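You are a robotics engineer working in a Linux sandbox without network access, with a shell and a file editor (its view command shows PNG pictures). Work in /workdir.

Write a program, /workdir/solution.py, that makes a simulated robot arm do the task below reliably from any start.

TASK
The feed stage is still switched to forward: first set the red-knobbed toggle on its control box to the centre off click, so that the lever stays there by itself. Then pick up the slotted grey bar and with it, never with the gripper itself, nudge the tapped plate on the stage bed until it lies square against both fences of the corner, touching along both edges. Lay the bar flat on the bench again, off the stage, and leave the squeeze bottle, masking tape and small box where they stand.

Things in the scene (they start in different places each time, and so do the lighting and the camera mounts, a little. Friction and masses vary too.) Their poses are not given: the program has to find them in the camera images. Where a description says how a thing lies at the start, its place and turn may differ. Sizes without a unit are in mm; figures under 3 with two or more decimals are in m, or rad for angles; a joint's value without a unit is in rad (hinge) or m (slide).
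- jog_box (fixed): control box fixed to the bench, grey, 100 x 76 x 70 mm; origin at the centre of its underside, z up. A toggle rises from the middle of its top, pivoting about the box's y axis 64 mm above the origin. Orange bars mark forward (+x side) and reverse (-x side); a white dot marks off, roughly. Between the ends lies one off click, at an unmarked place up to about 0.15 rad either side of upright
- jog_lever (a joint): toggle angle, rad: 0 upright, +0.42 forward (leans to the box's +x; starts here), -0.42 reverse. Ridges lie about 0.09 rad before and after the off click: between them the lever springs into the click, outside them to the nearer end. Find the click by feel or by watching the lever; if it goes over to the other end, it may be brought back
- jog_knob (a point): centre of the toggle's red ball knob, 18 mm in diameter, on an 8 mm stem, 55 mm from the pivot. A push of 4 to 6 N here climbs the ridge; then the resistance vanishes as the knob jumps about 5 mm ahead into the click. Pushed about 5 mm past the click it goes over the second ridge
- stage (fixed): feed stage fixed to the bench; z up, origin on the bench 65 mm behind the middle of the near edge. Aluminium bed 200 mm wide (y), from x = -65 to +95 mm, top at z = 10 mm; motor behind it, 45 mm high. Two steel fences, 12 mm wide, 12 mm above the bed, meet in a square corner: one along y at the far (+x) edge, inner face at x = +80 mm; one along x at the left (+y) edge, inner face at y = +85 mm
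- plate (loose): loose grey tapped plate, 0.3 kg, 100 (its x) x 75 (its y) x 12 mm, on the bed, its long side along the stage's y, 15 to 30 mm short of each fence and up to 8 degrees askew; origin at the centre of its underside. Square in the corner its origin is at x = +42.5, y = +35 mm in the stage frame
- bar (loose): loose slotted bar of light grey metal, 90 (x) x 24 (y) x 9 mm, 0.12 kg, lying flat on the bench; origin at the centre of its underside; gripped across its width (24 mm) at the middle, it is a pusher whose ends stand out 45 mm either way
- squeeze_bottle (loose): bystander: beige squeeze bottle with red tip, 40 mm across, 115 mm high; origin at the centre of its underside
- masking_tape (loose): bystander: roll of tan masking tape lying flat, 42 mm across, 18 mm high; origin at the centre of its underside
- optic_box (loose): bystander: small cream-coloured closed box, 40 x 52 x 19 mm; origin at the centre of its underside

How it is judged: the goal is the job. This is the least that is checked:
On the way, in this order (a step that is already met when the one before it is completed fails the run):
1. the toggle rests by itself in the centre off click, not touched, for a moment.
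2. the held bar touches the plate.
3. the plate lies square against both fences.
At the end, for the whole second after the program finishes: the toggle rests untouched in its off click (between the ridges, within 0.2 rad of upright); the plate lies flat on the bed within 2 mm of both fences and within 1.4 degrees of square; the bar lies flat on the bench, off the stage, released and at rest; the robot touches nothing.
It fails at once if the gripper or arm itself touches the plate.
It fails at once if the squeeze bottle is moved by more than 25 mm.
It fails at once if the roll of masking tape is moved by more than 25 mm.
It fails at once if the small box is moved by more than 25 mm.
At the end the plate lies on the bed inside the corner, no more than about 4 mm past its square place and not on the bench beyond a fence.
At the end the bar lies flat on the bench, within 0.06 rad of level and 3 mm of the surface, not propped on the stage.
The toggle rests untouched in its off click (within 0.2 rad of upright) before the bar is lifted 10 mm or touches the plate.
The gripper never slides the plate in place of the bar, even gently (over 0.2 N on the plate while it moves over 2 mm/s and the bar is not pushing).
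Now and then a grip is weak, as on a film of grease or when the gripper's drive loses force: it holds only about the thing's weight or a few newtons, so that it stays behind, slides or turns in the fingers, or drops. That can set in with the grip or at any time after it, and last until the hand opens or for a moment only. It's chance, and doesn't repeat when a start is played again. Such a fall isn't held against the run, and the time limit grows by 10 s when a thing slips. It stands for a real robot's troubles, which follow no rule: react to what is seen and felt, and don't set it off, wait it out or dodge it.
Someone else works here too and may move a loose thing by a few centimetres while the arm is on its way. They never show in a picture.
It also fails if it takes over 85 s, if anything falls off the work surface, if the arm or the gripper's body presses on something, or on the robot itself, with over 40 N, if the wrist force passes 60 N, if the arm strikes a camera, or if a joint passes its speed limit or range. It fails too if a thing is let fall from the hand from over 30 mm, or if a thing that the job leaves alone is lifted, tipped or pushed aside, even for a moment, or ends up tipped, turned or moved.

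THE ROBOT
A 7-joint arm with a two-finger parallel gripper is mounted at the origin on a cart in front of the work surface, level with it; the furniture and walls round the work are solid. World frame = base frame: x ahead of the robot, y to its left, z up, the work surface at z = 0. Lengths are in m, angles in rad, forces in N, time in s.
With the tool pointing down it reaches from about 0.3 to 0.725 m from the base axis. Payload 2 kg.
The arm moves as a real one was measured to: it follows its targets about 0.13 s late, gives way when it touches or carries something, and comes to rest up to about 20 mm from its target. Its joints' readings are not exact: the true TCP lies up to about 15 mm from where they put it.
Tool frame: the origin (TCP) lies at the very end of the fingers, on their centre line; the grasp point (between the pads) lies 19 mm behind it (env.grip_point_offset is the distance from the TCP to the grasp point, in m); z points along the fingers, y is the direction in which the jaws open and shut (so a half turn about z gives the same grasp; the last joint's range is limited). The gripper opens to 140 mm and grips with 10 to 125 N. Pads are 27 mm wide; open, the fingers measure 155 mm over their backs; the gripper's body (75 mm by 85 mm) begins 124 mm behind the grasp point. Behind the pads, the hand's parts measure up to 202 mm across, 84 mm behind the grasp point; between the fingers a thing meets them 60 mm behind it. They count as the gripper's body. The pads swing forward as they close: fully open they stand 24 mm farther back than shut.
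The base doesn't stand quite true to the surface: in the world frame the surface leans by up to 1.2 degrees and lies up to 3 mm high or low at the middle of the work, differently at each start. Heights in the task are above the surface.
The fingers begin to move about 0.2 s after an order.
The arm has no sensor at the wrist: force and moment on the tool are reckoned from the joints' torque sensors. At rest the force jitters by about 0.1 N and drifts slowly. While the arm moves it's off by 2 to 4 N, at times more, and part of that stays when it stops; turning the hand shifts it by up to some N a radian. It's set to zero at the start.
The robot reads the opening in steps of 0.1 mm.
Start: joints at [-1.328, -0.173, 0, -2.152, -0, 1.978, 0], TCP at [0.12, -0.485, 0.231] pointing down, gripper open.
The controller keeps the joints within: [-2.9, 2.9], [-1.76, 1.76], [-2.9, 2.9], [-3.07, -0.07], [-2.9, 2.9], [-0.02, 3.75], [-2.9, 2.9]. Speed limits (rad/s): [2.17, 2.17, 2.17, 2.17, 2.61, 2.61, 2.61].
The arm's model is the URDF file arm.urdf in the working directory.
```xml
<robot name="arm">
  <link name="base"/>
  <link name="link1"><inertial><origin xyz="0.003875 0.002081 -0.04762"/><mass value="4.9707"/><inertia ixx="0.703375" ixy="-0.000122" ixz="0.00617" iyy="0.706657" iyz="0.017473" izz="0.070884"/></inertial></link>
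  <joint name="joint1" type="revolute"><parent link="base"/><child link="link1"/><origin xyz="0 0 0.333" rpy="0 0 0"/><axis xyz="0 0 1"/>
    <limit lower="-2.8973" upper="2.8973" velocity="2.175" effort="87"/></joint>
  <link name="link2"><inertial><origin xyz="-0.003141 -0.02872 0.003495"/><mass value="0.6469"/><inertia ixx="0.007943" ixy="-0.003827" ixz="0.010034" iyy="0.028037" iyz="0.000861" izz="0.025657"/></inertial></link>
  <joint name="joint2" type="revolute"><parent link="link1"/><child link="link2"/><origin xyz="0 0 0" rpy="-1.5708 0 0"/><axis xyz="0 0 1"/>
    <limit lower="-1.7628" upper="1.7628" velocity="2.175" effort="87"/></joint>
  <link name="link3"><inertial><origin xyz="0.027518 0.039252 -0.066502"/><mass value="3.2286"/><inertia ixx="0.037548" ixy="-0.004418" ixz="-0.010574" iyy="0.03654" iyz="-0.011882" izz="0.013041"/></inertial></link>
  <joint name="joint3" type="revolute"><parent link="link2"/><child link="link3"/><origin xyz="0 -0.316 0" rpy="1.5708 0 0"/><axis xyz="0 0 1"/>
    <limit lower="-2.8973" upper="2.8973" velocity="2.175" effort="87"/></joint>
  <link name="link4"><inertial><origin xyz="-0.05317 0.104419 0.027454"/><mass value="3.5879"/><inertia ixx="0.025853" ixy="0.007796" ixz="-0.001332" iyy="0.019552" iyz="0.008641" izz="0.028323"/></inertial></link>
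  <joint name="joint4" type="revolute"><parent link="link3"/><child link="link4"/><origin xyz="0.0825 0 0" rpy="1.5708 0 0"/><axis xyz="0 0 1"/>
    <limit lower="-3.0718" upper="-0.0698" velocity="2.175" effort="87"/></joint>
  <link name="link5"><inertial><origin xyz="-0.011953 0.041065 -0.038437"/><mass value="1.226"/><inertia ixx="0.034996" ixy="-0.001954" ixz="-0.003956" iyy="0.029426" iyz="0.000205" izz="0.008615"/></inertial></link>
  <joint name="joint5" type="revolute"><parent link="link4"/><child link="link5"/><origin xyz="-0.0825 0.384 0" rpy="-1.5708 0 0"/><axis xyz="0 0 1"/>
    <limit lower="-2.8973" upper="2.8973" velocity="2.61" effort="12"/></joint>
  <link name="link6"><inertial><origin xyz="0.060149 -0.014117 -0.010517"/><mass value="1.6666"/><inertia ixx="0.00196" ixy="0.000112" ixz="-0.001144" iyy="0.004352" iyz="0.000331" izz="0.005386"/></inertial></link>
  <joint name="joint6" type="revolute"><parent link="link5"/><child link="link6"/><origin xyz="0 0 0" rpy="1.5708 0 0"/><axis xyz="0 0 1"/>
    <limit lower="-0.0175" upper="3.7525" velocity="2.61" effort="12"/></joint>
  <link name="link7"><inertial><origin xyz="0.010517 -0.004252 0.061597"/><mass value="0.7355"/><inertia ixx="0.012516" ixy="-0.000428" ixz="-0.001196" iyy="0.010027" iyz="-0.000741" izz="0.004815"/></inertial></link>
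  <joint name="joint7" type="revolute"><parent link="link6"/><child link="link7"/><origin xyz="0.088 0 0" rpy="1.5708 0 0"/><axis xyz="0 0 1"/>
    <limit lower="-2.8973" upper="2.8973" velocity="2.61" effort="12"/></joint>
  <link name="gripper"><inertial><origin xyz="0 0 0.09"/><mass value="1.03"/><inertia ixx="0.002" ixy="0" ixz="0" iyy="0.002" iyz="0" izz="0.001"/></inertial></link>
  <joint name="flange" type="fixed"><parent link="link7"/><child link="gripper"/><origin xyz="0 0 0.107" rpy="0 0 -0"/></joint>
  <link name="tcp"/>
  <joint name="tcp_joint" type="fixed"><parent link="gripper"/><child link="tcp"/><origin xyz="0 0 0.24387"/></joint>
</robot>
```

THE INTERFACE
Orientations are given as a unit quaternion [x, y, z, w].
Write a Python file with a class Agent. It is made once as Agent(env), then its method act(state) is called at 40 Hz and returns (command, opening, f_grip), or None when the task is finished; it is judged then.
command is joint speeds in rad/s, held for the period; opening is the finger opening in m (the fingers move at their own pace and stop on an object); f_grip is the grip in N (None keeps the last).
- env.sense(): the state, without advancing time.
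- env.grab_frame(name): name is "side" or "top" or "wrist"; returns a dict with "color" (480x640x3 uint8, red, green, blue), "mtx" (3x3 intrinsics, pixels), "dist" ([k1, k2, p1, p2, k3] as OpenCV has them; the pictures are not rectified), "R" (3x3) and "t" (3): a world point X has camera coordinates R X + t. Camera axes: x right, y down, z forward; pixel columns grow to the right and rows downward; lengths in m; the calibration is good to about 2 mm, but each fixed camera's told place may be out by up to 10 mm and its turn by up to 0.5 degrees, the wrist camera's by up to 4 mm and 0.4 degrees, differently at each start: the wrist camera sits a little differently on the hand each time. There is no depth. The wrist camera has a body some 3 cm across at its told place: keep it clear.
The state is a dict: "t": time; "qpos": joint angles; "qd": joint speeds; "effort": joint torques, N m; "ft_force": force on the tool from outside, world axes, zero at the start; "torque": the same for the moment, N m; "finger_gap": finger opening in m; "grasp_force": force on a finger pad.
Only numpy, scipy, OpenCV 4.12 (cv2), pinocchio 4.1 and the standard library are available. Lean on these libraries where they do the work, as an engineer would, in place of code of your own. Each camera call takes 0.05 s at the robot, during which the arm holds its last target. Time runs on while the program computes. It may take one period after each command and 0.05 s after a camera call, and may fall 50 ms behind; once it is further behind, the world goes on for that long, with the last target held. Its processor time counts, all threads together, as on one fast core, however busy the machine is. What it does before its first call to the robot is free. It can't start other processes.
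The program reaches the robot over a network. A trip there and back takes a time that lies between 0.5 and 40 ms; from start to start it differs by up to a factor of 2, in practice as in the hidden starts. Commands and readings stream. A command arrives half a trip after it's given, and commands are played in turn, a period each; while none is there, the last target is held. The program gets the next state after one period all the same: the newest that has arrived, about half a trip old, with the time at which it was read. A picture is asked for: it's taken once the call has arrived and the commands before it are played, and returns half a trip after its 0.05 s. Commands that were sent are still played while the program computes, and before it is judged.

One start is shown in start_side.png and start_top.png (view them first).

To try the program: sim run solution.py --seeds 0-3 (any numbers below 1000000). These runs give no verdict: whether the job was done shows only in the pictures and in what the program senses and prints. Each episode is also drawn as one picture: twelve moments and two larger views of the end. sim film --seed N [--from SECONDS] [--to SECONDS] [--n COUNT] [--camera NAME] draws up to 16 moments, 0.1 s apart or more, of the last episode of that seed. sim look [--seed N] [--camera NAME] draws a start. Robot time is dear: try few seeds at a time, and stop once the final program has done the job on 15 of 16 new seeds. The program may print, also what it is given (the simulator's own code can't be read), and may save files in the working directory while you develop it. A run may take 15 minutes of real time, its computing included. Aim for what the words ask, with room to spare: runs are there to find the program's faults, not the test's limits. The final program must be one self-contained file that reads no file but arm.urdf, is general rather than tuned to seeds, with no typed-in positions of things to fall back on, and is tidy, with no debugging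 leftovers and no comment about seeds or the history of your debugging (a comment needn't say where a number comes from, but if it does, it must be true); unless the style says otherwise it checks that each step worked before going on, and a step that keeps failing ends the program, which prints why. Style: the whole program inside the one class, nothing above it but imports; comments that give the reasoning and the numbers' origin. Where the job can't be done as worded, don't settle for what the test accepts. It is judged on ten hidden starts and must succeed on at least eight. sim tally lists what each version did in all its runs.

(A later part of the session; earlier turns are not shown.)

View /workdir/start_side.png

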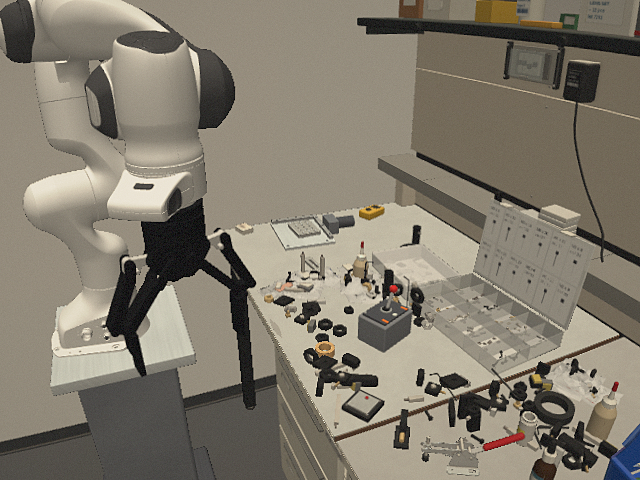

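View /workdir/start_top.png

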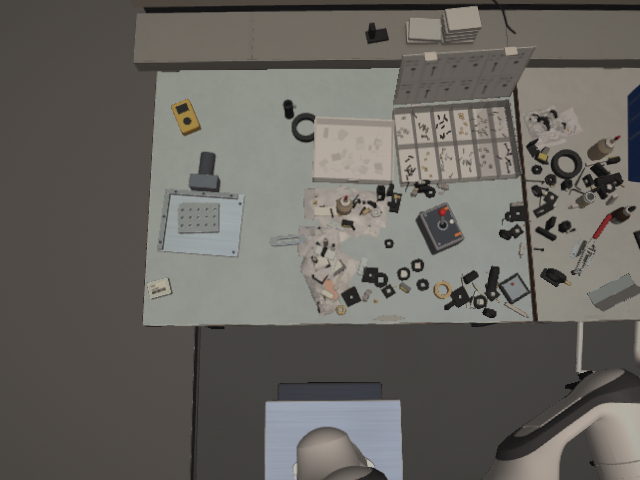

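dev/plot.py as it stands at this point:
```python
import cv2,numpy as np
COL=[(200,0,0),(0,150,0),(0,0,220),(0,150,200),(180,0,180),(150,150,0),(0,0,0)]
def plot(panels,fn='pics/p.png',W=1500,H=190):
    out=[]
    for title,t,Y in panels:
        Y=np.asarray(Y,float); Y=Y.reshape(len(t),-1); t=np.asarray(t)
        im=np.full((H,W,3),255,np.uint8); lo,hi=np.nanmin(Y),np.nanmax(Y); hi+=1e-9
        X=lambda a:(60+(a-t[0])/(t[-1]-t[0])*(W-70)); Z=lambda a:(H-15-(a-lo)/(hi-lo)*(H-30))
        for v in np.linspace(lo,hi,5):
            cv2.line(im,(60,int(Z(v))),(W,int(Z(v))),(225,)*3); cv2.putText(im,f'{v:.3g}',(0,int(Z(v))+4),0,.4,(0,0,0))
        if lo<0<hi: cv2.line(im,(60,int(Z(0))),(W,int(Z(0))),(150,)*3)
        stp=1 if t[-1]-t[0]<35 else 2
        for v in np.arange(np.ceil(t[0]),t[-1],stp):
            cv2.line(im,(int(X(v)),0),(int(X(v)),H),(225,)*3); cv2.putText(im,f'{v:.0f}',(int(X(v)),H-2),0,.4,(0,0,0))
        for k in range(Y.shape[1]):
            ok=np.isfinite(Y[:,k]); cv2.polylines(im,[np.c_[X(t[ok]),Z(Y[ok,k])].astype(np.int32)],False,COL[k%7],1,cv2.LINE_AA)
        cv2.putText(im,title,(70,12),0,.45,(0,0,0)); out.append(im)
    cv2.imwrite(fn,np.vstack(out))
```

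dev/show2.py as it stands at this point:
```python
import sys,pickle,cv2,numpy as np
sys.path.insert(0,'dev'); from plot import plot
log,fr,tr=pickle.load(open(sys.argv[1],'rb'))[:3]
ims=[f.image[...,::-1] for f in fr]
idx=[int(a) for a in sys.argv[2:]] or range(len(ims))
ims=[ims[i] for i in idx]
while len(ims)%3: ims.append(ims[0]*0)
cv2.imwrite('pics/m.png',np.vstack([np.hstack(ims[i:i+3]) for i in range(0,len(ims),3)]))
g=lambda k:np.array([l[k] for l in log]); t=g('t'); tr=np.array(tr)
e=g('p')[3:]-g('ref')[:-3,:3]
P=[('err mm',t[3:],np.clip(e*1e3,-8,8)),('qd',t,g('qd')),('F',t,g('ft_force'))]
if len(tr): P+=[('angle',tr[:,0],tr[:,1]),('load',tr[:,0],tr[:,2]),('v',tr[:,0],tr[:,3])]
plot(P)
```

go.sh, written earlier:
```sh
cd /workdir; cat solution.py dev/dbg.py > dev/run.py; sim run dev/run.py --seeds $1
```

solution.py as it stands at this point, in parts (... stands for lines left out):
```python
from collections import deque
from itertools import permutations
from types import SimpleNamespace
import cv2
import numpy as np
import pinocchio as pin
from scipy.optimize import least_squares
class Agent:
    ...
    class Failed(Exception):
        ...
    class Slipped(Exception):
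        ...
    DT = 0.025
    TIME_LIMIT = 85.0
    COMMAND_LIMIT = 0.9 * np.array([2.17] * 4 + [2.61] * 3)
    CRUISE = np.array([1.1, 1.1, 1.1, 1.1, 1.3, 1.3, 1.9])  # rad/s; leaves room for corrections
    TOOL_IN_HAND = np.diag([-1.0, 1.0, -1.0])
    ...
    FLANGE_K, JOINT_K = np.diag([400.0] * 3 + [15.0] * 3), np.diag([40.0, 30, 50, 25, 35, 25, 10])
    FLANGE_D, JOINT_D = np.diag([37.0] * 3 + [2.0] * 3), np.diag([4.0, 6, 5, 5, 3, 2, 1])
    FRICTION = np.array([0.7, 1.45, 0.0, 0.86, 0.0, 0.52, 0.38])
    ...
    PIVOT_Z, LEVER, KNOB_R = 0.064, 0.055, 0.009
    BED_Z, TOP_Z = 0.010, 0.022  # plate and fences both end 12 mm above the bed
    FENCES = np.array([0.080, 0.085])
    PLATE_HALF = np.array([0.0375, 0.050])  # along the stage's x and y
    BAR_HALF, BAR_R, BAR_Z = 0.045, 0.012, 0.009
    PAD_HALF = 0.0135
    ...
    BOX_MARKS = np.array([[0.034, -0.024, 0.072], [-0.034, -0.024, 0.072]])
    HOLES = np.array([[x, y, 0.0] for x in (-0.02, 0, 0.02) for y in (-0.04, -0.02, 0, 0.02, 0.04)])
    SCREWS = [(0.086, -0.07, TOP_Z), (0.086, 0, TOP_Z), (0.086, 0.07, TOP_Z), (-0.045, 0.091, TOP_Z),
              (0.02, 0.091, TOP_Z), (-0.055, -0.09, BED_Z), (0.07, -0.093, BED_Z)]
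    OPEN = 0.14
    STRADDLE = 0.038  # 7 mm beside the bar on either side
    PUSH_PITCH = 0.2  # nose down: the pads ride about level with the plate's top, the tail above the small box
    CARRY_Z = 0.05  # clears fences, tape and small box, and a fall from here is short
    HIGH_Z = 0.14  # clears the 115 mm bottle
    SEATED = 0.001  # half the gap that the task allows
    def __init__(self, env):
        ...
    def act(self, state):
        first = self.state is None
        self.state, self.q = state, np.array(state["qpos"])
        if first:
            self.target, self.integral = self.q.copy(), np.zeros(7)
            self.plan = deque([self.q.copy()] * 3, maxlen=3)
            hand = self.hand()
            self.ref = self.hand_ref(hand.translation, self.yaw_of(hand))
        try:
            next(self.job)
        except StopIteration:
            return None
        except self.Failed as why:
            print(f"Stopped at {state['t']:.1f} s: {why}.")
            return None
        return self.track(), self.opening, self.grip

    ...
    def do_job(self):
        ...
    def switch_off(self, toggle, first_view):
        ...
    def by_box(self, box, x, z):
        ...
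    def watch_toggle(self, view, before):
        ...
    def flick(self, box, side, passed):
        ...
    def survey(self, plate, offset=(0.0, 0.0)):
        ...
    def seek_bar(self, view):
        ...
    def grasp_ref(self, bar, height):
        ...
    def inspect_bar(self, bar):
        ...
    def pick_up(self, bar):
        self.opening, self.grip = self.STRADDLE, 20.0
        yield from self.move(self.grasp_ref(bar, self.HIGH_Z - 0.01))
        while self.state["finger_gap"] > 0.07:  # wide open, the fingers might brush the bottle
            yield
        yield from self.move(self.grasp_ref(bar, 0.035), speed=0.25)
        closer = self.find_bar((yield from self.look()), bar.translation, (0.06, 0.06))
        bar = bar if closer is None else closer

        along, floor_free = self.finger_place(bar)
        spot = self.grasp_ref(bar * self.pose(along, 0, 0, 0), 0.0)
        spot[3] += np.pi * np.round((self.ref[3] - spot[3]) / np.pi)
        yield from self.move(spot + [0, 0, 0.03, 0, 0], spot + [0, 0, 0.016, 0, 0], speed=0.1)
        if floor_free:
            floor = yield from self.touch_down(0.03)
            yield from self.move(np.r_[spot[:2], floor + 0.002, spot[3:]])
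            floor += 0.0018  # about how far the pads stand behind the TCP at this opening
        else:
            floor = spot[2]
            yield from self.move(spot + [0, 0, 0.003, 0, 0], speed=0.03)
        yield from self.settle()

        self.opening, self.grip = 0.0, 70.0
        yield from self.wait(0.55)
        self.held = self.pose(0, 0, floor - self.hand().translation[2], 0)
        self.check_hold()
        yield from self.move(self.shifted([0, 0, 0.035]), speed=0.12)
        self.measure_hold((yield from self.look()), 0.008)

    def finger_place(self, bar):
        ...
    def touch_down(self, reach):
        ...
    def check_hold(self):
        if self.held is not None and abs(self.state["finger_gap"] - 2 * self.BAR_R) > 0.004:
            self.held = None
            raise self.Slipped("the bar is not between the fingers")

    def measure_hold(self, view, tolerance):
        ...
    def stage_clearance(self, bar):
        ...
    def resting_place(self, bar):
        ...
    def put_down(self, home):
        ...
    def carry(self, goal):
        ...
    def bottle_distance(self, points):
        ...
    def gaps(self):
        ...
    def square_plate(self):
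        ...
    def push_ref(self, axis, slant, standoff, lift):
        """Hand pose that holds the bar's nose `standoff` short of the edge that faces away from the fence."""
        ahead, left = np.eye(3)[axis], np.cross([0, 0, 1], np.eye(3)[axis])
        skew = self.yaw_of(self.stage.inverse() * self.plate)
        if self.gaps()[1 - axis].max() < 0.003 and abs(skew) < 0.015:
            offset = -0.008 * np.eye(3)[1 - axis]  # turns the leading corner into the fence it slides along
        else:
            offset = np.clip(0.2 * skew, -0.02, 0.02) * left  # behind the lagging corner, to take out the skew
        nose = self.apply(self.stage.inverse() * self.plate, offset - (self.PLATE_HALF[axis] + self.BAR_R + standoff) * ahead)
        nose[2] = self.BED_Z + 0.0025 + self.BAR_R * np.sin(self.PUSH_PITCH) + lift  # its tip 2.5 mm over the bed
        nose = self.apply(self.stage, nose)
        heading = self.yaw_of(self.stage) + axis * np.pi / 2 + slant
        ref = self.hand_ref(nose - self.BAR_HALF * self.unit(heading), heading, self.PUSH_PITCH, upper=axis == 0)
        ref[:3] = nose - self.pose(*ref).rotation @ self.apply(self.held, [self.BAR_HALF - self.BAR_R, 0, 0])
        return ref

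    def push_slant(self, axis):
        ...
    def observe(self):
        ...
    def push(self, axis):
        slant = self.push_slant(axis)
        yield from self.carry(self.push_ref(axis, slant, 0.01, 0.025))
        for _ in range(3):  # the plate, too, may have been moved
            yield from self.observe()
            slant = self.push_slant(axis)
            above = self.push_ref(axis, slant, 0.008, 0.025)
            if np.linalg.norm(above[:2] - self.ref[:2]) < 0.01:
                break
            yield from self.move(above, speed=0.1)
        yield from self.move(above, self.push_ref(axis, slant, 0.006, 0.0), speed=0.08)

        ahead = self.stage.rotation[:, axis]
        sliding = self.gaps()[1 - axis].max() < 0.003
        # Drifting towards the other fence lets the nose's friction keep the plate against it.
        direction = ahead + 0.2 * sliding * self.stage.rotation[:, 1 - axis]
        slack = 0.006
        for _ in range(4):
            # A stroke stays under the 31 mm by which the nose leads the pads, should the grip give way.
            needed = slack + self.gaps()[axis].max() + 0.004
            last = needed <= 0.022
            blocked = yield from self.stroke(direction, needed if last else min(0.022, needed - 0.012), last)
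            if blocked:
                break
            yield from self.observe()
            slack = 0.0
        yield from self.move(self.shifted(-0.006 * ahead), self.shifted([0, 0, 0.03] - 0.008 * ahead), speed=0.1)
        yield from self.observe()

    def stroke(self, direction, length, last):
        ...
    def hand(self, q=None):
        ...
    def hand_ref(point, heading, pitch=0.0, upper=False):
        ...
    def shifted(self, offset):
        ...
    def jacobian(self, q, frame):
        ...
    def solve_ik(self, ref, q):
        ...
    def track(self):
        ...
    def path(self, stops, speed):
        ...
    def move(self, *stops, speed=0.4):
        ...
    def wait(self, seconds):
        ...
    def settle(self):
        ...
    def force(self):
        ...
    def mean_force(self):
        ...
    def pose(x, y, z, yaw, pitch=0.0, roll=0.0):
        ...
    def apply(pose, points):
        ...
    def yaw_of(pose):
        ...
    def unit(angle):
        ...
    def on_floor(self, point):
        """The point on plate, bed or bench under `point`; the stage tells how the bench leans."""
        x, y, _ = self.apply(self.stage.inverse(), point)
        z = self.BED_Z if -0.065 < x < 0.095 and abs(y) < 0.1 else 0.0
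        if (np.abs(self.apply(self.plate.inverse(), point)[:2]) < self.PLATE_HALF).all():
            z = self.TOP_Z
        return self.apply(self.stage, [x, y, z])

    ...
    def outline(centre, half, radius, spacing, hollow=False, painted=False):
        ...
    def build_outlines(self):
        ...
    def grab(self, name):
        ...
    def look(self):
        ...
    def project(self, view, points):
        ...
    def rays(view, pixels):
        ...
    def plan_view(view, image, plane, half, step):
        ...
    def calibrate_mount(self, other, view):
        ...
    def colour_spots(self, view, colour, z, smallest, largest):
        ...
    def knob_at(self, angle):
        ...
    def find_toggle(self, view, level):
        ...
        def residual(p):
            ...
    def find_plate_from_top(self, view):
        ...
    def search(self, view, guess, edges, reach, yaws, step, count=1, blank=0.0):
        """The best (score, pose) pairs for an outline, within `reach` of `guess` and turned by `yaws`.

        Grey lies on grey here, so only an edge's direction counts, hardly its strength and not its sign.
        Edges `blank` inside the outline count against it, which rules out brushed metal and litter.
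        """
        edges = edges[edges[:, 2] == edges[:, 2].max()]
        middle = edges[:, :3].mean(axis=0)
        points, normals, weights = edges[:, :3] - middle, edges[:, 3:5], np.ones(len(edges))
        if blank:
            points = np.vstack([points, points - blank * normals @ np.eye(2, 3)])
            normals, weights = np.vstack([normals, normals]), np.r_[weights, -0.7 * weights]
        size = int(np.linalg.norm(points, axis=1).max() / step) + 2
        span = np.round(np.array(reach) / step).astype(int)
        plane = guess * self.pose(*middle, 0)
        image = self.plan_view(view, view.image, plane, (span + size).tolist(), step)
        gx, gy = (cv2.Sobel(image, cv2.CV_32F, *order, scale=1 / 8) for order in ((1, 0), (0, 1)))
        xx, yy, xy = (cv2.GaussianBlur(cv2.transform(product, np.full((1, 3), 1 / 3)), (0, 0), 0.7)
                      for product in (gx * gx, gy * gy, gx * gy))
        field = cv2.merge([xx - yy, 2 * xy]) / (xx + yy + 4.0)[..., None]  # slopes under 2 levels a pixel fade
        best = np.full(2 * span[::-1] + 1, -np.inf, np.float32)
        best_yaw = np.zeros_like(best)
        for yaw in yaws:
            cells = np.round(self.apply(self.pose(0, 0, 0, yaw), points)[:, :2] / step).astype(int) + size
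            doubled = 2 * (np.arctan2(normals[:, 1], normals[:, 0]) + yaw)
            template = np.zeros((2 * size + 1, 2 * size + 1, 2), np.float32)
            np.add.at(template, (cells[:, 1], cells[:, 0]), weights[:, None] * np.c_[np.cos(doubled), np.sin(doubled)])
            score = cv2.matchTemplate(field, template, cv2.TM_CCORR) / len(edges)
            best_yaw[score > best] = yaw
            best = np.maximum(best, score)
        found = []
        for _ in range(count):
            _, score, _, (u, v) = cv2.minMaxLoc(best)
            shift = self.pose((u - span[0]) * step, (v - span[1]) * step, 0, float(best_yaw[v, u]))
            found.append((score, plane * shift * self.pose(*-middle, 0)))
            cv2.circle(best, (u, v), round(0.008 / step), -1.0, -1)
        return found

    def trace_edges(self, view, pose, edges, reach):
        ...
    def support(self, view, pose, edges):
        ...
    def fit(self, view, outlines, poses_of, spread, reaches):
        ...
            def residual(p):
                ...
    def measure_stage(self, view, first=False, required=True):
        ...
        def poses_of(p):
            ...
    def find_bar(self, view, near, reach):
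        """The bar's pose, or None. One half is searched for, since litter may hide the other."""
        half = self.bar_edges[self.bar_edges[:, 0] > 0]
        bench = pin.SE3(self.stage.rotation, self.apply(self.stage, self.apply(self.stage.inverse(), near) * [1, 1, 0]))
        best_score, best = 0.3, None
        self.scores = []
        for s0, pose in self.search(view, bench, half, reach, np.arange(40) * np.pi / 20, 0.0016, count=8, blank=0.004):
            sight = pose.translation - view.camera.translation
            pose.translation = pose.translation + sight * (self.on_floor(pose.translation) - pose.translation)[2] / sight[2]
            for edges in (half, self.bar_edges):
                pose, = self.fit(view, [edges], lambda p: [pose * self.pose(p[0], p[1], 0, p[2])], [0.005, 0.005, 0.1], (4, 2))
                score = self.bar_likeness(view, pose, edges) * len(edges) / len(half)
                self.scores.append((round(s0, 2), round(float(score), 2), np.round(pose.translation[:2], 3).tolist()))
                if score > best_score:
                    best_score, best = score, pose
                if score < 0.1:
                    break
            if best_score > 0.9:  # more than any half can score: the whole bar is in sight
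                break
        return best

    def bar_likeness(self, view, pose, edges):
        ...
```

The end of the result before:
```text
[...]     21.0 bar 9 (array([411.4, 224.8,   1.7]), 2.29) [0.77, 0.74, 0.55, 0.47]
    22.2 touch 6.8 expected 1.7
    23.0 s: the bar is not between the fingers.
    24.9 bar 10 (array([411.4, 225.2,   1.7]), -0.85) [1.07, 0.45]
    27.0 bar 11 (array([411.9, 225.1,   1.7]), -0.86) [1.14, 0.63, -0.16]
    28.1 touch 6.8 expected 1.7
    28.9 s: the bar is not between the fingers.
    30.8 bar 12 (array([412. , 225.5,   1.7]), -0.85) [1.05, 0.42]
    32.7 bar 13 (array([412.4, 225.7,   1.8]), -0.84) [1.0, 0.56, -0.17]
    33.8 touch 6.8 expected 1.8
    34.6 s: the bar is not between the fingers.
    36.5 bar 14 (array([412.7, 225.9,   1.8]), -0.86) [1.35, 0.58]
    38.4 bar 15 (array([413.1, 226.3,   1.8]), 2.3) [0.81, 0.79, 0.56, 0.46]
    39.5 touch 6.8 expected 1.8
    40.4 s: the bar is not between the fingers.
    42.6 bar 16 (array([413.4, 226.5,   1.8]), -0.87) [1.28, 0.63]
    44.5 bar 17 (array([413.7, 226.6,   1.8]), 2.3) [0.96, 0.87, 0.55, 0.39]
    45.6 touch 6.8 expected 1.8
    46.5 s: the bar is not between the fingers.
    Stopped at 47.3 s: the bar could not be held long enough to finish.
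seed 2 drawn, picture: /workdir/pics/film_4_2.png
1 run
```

```bash
cd /workdir; cat > dev/tl.py <<'E'
import sys,pickle,numpy as np
sys.path.insert(0,'dev'); from plot import plot
log,fr,tr,calls=pickle.load(open('dev/data/r_%s.pkl'%sys.argv[1],'rb')); t0,t1=float(sys.argv[2]),float(sys.argv[3])
log=[l for l in log if t0<=l['t']<=t1]; g=lambda k:np.array([l[k] for l in log]); t=g('t')
e=g('p')[2:]-g('ref')[:-2,:3]
P=[('err mm',t[2:],np.clip(e*1e3,-8,8)),('z',t,np.minimum(np.c_[g('p')[:,2],g('ref')[:,2]]*1e3,60)),('F',t,g('ft_force')),('gap/grip',t,np.c_[np.minimum(g('finger_gap')*1e3,60),g('grasp_force')])]
tr=np.array([r for r in tr if t0<=r[0]<=t1])
if len(tr): P+=[('angle',tr[:,0],tr[:,1]),('load, v/10',tr[:,0],tr[:,2:]/[1,10])]
plot(P)
E
python dev/tl.py 647_297 3 19; python dev/show2.py dev/data/r_647_297.pkl 5 6 7; python dev/tl.py 647_297 3 19; sim film --seed 2 --from 15.8 --to 17.3 --n 8 --camera wrist
```

View /workdir/pics/p.png

```text
picture: /workdir/pics/part_0_2.png
```

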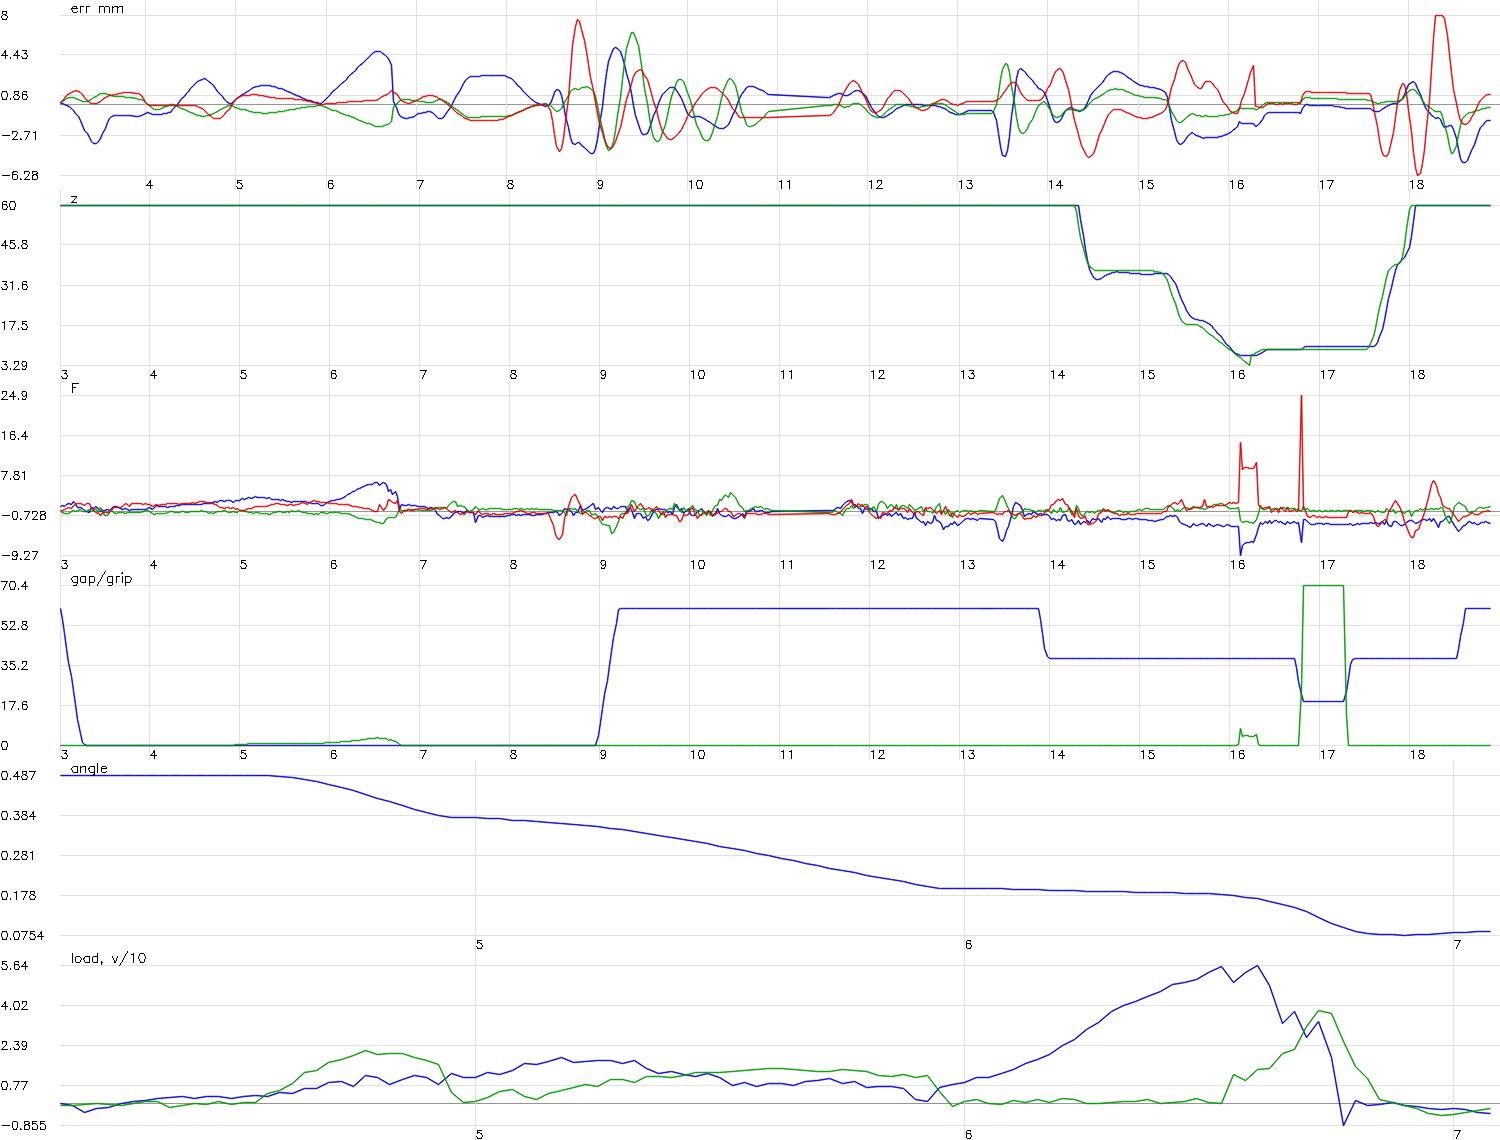

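```bash
cd /workdir; python - <<'E'
s=open('solution.py').read()
def R(a,b,c=1):
    global s
    assert s.count(a)>=1,a
    s=s.replace(a,b)
R('''        if self.held is not None and abs(self.state["finger_gap"] - 2 * self.BAR_R) > 0.004:''','''        """Squeezed hard, the 24 mm bar reads as about 20 mm."""
        if self.held is not None and not 0.014 < self.state["finger_gap"] < 0.027:''')
R('''        self.held = self.pose(0, 0, floor - self.hand().translation[2], 0)
''','''        hand = self.hand()
        lean = (hand.rotation.T @ self.stage.rotation[:, 2])[0]  # of the bench against the fingers
        self.held = self.pose(0, 0, floor - hand.translation[2], 0, lean)
''')
R('''        """The point on plate, bed or bench under `point`; the stage tells how the bench leans."""
        x, y, _ = self.apply(self.stage.inverse(), point)
        z = self.BED_Z if -0.065 < x < 0.095 and abs(y) < 0.1 else 0.0
        if (np.abs(self.apply(self.plate.inverse(), point)[:2]) < self.PLATE_HALF).all():
            z = self.TOP_Z
        return self.apply(self.stage, [x, y, z])
''','''        """The point on plate, bed or bench under `point`.

        The stage's lean is partly the hand's own, so it is not carried out over the bench.
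        """
        x, y, _ = self.apply(self.stage.inverse(), point)
        z = self.BED_Z if -0.065 < x < 0.095 and abs(y) < 0.1 else 0.0
        if (np.abs(self.apply(self.plate.inverse(), point)[:2]) < self.PLATE_HALF).all():
            z = self.TOP_Z
        return np.r_[point[:2], self.stage.translation[2] + z]
''')
R('''        ahead = self.stage.rotation[:, axis]
''','''        ahead, aside = (self.unit(self.yaw_of(self.stage) + k * np.pi / 2) for k in (axis, 1 - axis))
''')
R("sliding * self.stage.rotation[:, 1 - axis]","sliding * aside")
R("self.BED_Z + 0.0025 +","self.BED_Z + 0.003 +"); R("tip 2.5 mm over","tip 3 mm over")
R('''pin.SE3(self.stage.rotation, self.apply(self.stage, self.apply(self.stage.inverse(), near) * [1, 1, 0]))''','''pin.SE3(self.stage.rotation, np.r_[near[:2], self.stage.translation[2]])''')
R('''        xx, yy, xy = (cv2.GaussianBlur(cv2.transform(product, np.full((1, 3), 1 / 3)), (0, 0), 0.7)
                      for product in (gx * gx, gy * gy, gx * gy))
        field = cv2.merge([xx - yy, 2 * xy]) / (xx + yy + 4.0)[..., None]  # slopes under 2 levels a pixel fade
''','''        xx, yy, xy = (cv2.transform(product, np.full((1, 3), 1 / 3)) for product in (gx * gx, gy * gy, gx * gy))
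        inside = cv2.erode(self.plan_view(view, np.ones((480, 640), np.uint8), plane, (span + size).tolist(), step), None, iterations=3)
        # Doubled-angle edge directions, scaled by the strongest edge close by; slopes under 2 levels a pixel fade.
        field = cv2.merge([xx - yy, 2 * xy]) * (inside / (cv2.dilate(xx + yy, None) + 4.0))[..., None]
        field = cv2.GaussianBlur(field, (0, 0), 0.6)
''')
open('solution.py','w').write(s)
E
python dev/vis.py | grep '^ ' | cut -c1-200; bash dev/go.sh 2
```

```text
    0.549 (array([0.4389, 0.0655, 0.0061]), np.float64(2.1075810368644086)) [(0.39, 0.68, [0.439, 0.065]), (0.39, 0.41, [0.438, 0.066]), (0.34, 0.11, [0.559, 0.159]), (0.34, 0.1, [0.558, 0.159])]
    0.136 None [(0.34, -0.03, [0.563, 0.159]), (0.31, -0.04, [0.566, 0.132]), (0.28, -0.04, [0.565, 0.142]), (0.24, -0.07, [0.563, 0.151])]
    0.151 (array([0.443 , 0.0663, 0.0077]), np.float64(2.095969624192889)) [(0.44, 0.71, [0.443, 0.066]), (0.44, 0.43, [0.443, 0.067]), (0.3, 0.16, [0.548, 0.172]), (0.3, 0.14, [0.548, 0.172])]
    0.152 (array([0.4409, 0.0616, 0.0076]), np.float64(2.118425053007562)) [(0.32, 0.56, [0.441, 0.062]), (0.32, 0.32, [0.441, 0.062]), (0.27, 0.21, [0.43, -0.017]), (0.24, 0.2, [0.453, -0.032])]
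    0.142 (array([0.4378, 0.063 , 0.0054]), np.float64(2.119875147458478)) [(0.28, 0.64, [0.438, 0.063]), (0.28, 0.36, [0.438, 0.063]), (0.29, -0.04, [0.543, 0.152]), (0.27, -0.07, [0.535, 0.209])]
    0.169 (array([0.438 , 0.062 , 0.0054]), np.float64(2.104673759783191)) [(0.32, 0.65, [0.438, 0.062]), (0.32, 0.42, [0.438, 0.062]), (0.33, 0.13, [0.542, 0.148]), (0.31, 0.13, [0.545, 0.123])]
    0.146 (array([0.4403, 0.0637, 0.0066]), np.float64(2.102214714117274)) [(0.43, 0.67, [0.44, 0.064]), (0.43, 0.47, [0.44, 0.064]), (0.3, 0.15, [0.549, 0.156]), (0.3, 0.13, [0.549, 0.156])]
seed 2: ran (38.7 s, 1.58 s of it while the program computed)
  peaks (forces smoothed over 0.04 s; joint_speed as a share of its limit): {'wrist_N': 12.62, 'joint_speed': 0.76}; upsets: ['bar was moved 19 mm at 12.4 s']
  printed:
    tag 647_297
    2.4 mount [3.2 1.3 0.7]
    2.4 toggle [ 573.  -231.2   -1.4] 0.403
    3.8 toggle [ 572.3 -231.6   -0.3] 0.408
    7.1 flick 0.01948532038713672 farthest 0.075
    8.3 toggle [ 572.2 -231.8   -2.1] 0.034
    10.9 stage 5 [618.2 287.4   8.8] gaps [27.3 15.  24.7 15.4] q [96.4 99. ]
    10.9 bar 5 (array([396.2, 235.3,   8.9]), -0.85) [1.38, 0.67]
    13.2 bar 6 (array([410.8, 222.9,   8.8]), -0.85) [1.16, 0.57]
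    15.1 bar 7 (array([411.4, 222.4,   8.8]), 2.3) [1.38, 0.71]
    16.5 touch 6.6 expected 8.8
    18.5    hold 8 [ 0.  0. -1.] (1.0, 0.0) gap 19.2 F 70
    20.1 stage 9 [615.8 284.3   9.3] gaps [28.1 15.3 24.3 14.7] q [52.8 89.5]
    20.1    hold 9 [-0.  0. -1.] (0.94, -0.0) gap 19.2 F 70
    21.9 stroke 22.0 went 21.3 False False tip z 2.7
    22.0 stage 10 [615.6 284.2   9.2] gaps [ 6.1  6.6 18.3 18.6] q [88.9 82.4]
    22.0    hold 10 [-0.1  0.  -1. ] (0.86, -0.1) gap 19.2 F 70
    22.9 stroke 10.6 went 6.6 True True tip z 2.7
    23.7 stage 11 [615.9 284.4   9. ] gaps [ 0.6  0.4 18.1 18. ] q [94.6 94.3]
    23.7    hold 11 [ 0.  0. -1.] (1.0, 0.1) gap 19.2 F 70
    27.4 stage 12 [617.3 284.5   9.5] gaps [ 0.8  1.1 18.  18.3] q [53.6 81.4]
    27.4    hold 12 [ 0.1  0.  -1. ] (0.97, 0.1) gap 19.2 F 70
    29.0 stroke 16.3 went 15.2 False False tip z 2.5
    29.1 stage 13 [616.6 284.5   9.3] gaps [0.7 0.9 7.3 7.4] q [57.7 91.9]
    29.1    hold 13 [-0.  0. -1.] (0.81, -0.1) gap 19.2 F 70
    30.0 stroke 11.4 went 7.9 True True tip z 2.4
    30.8 stage 14 [617.1 284.6   9.3] gaps [0.7 0.9 0.1 0.3] q [59.5 82.1]
    30.8    hold 14 [ 0.1  0.  -1. ] (0.97, 0.1) gap 19.2 F 70
    33.7 touch 10.1 expected 9.3
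    36.6 stage 15 [617.8 287.5   9.4] gaps [-0.1  0.2  0.4  0.6] q [95.6 98. ]
    36.6 bar 15 (array([413.6, 228.1,   9.4]), 2.3) [1.39, 0.65]
    Done at 36.6 s; plate within 0.6 mm of the fences.
seed 2 drawn, picture: /workdir/pics/film_5_2.png
1 run
```

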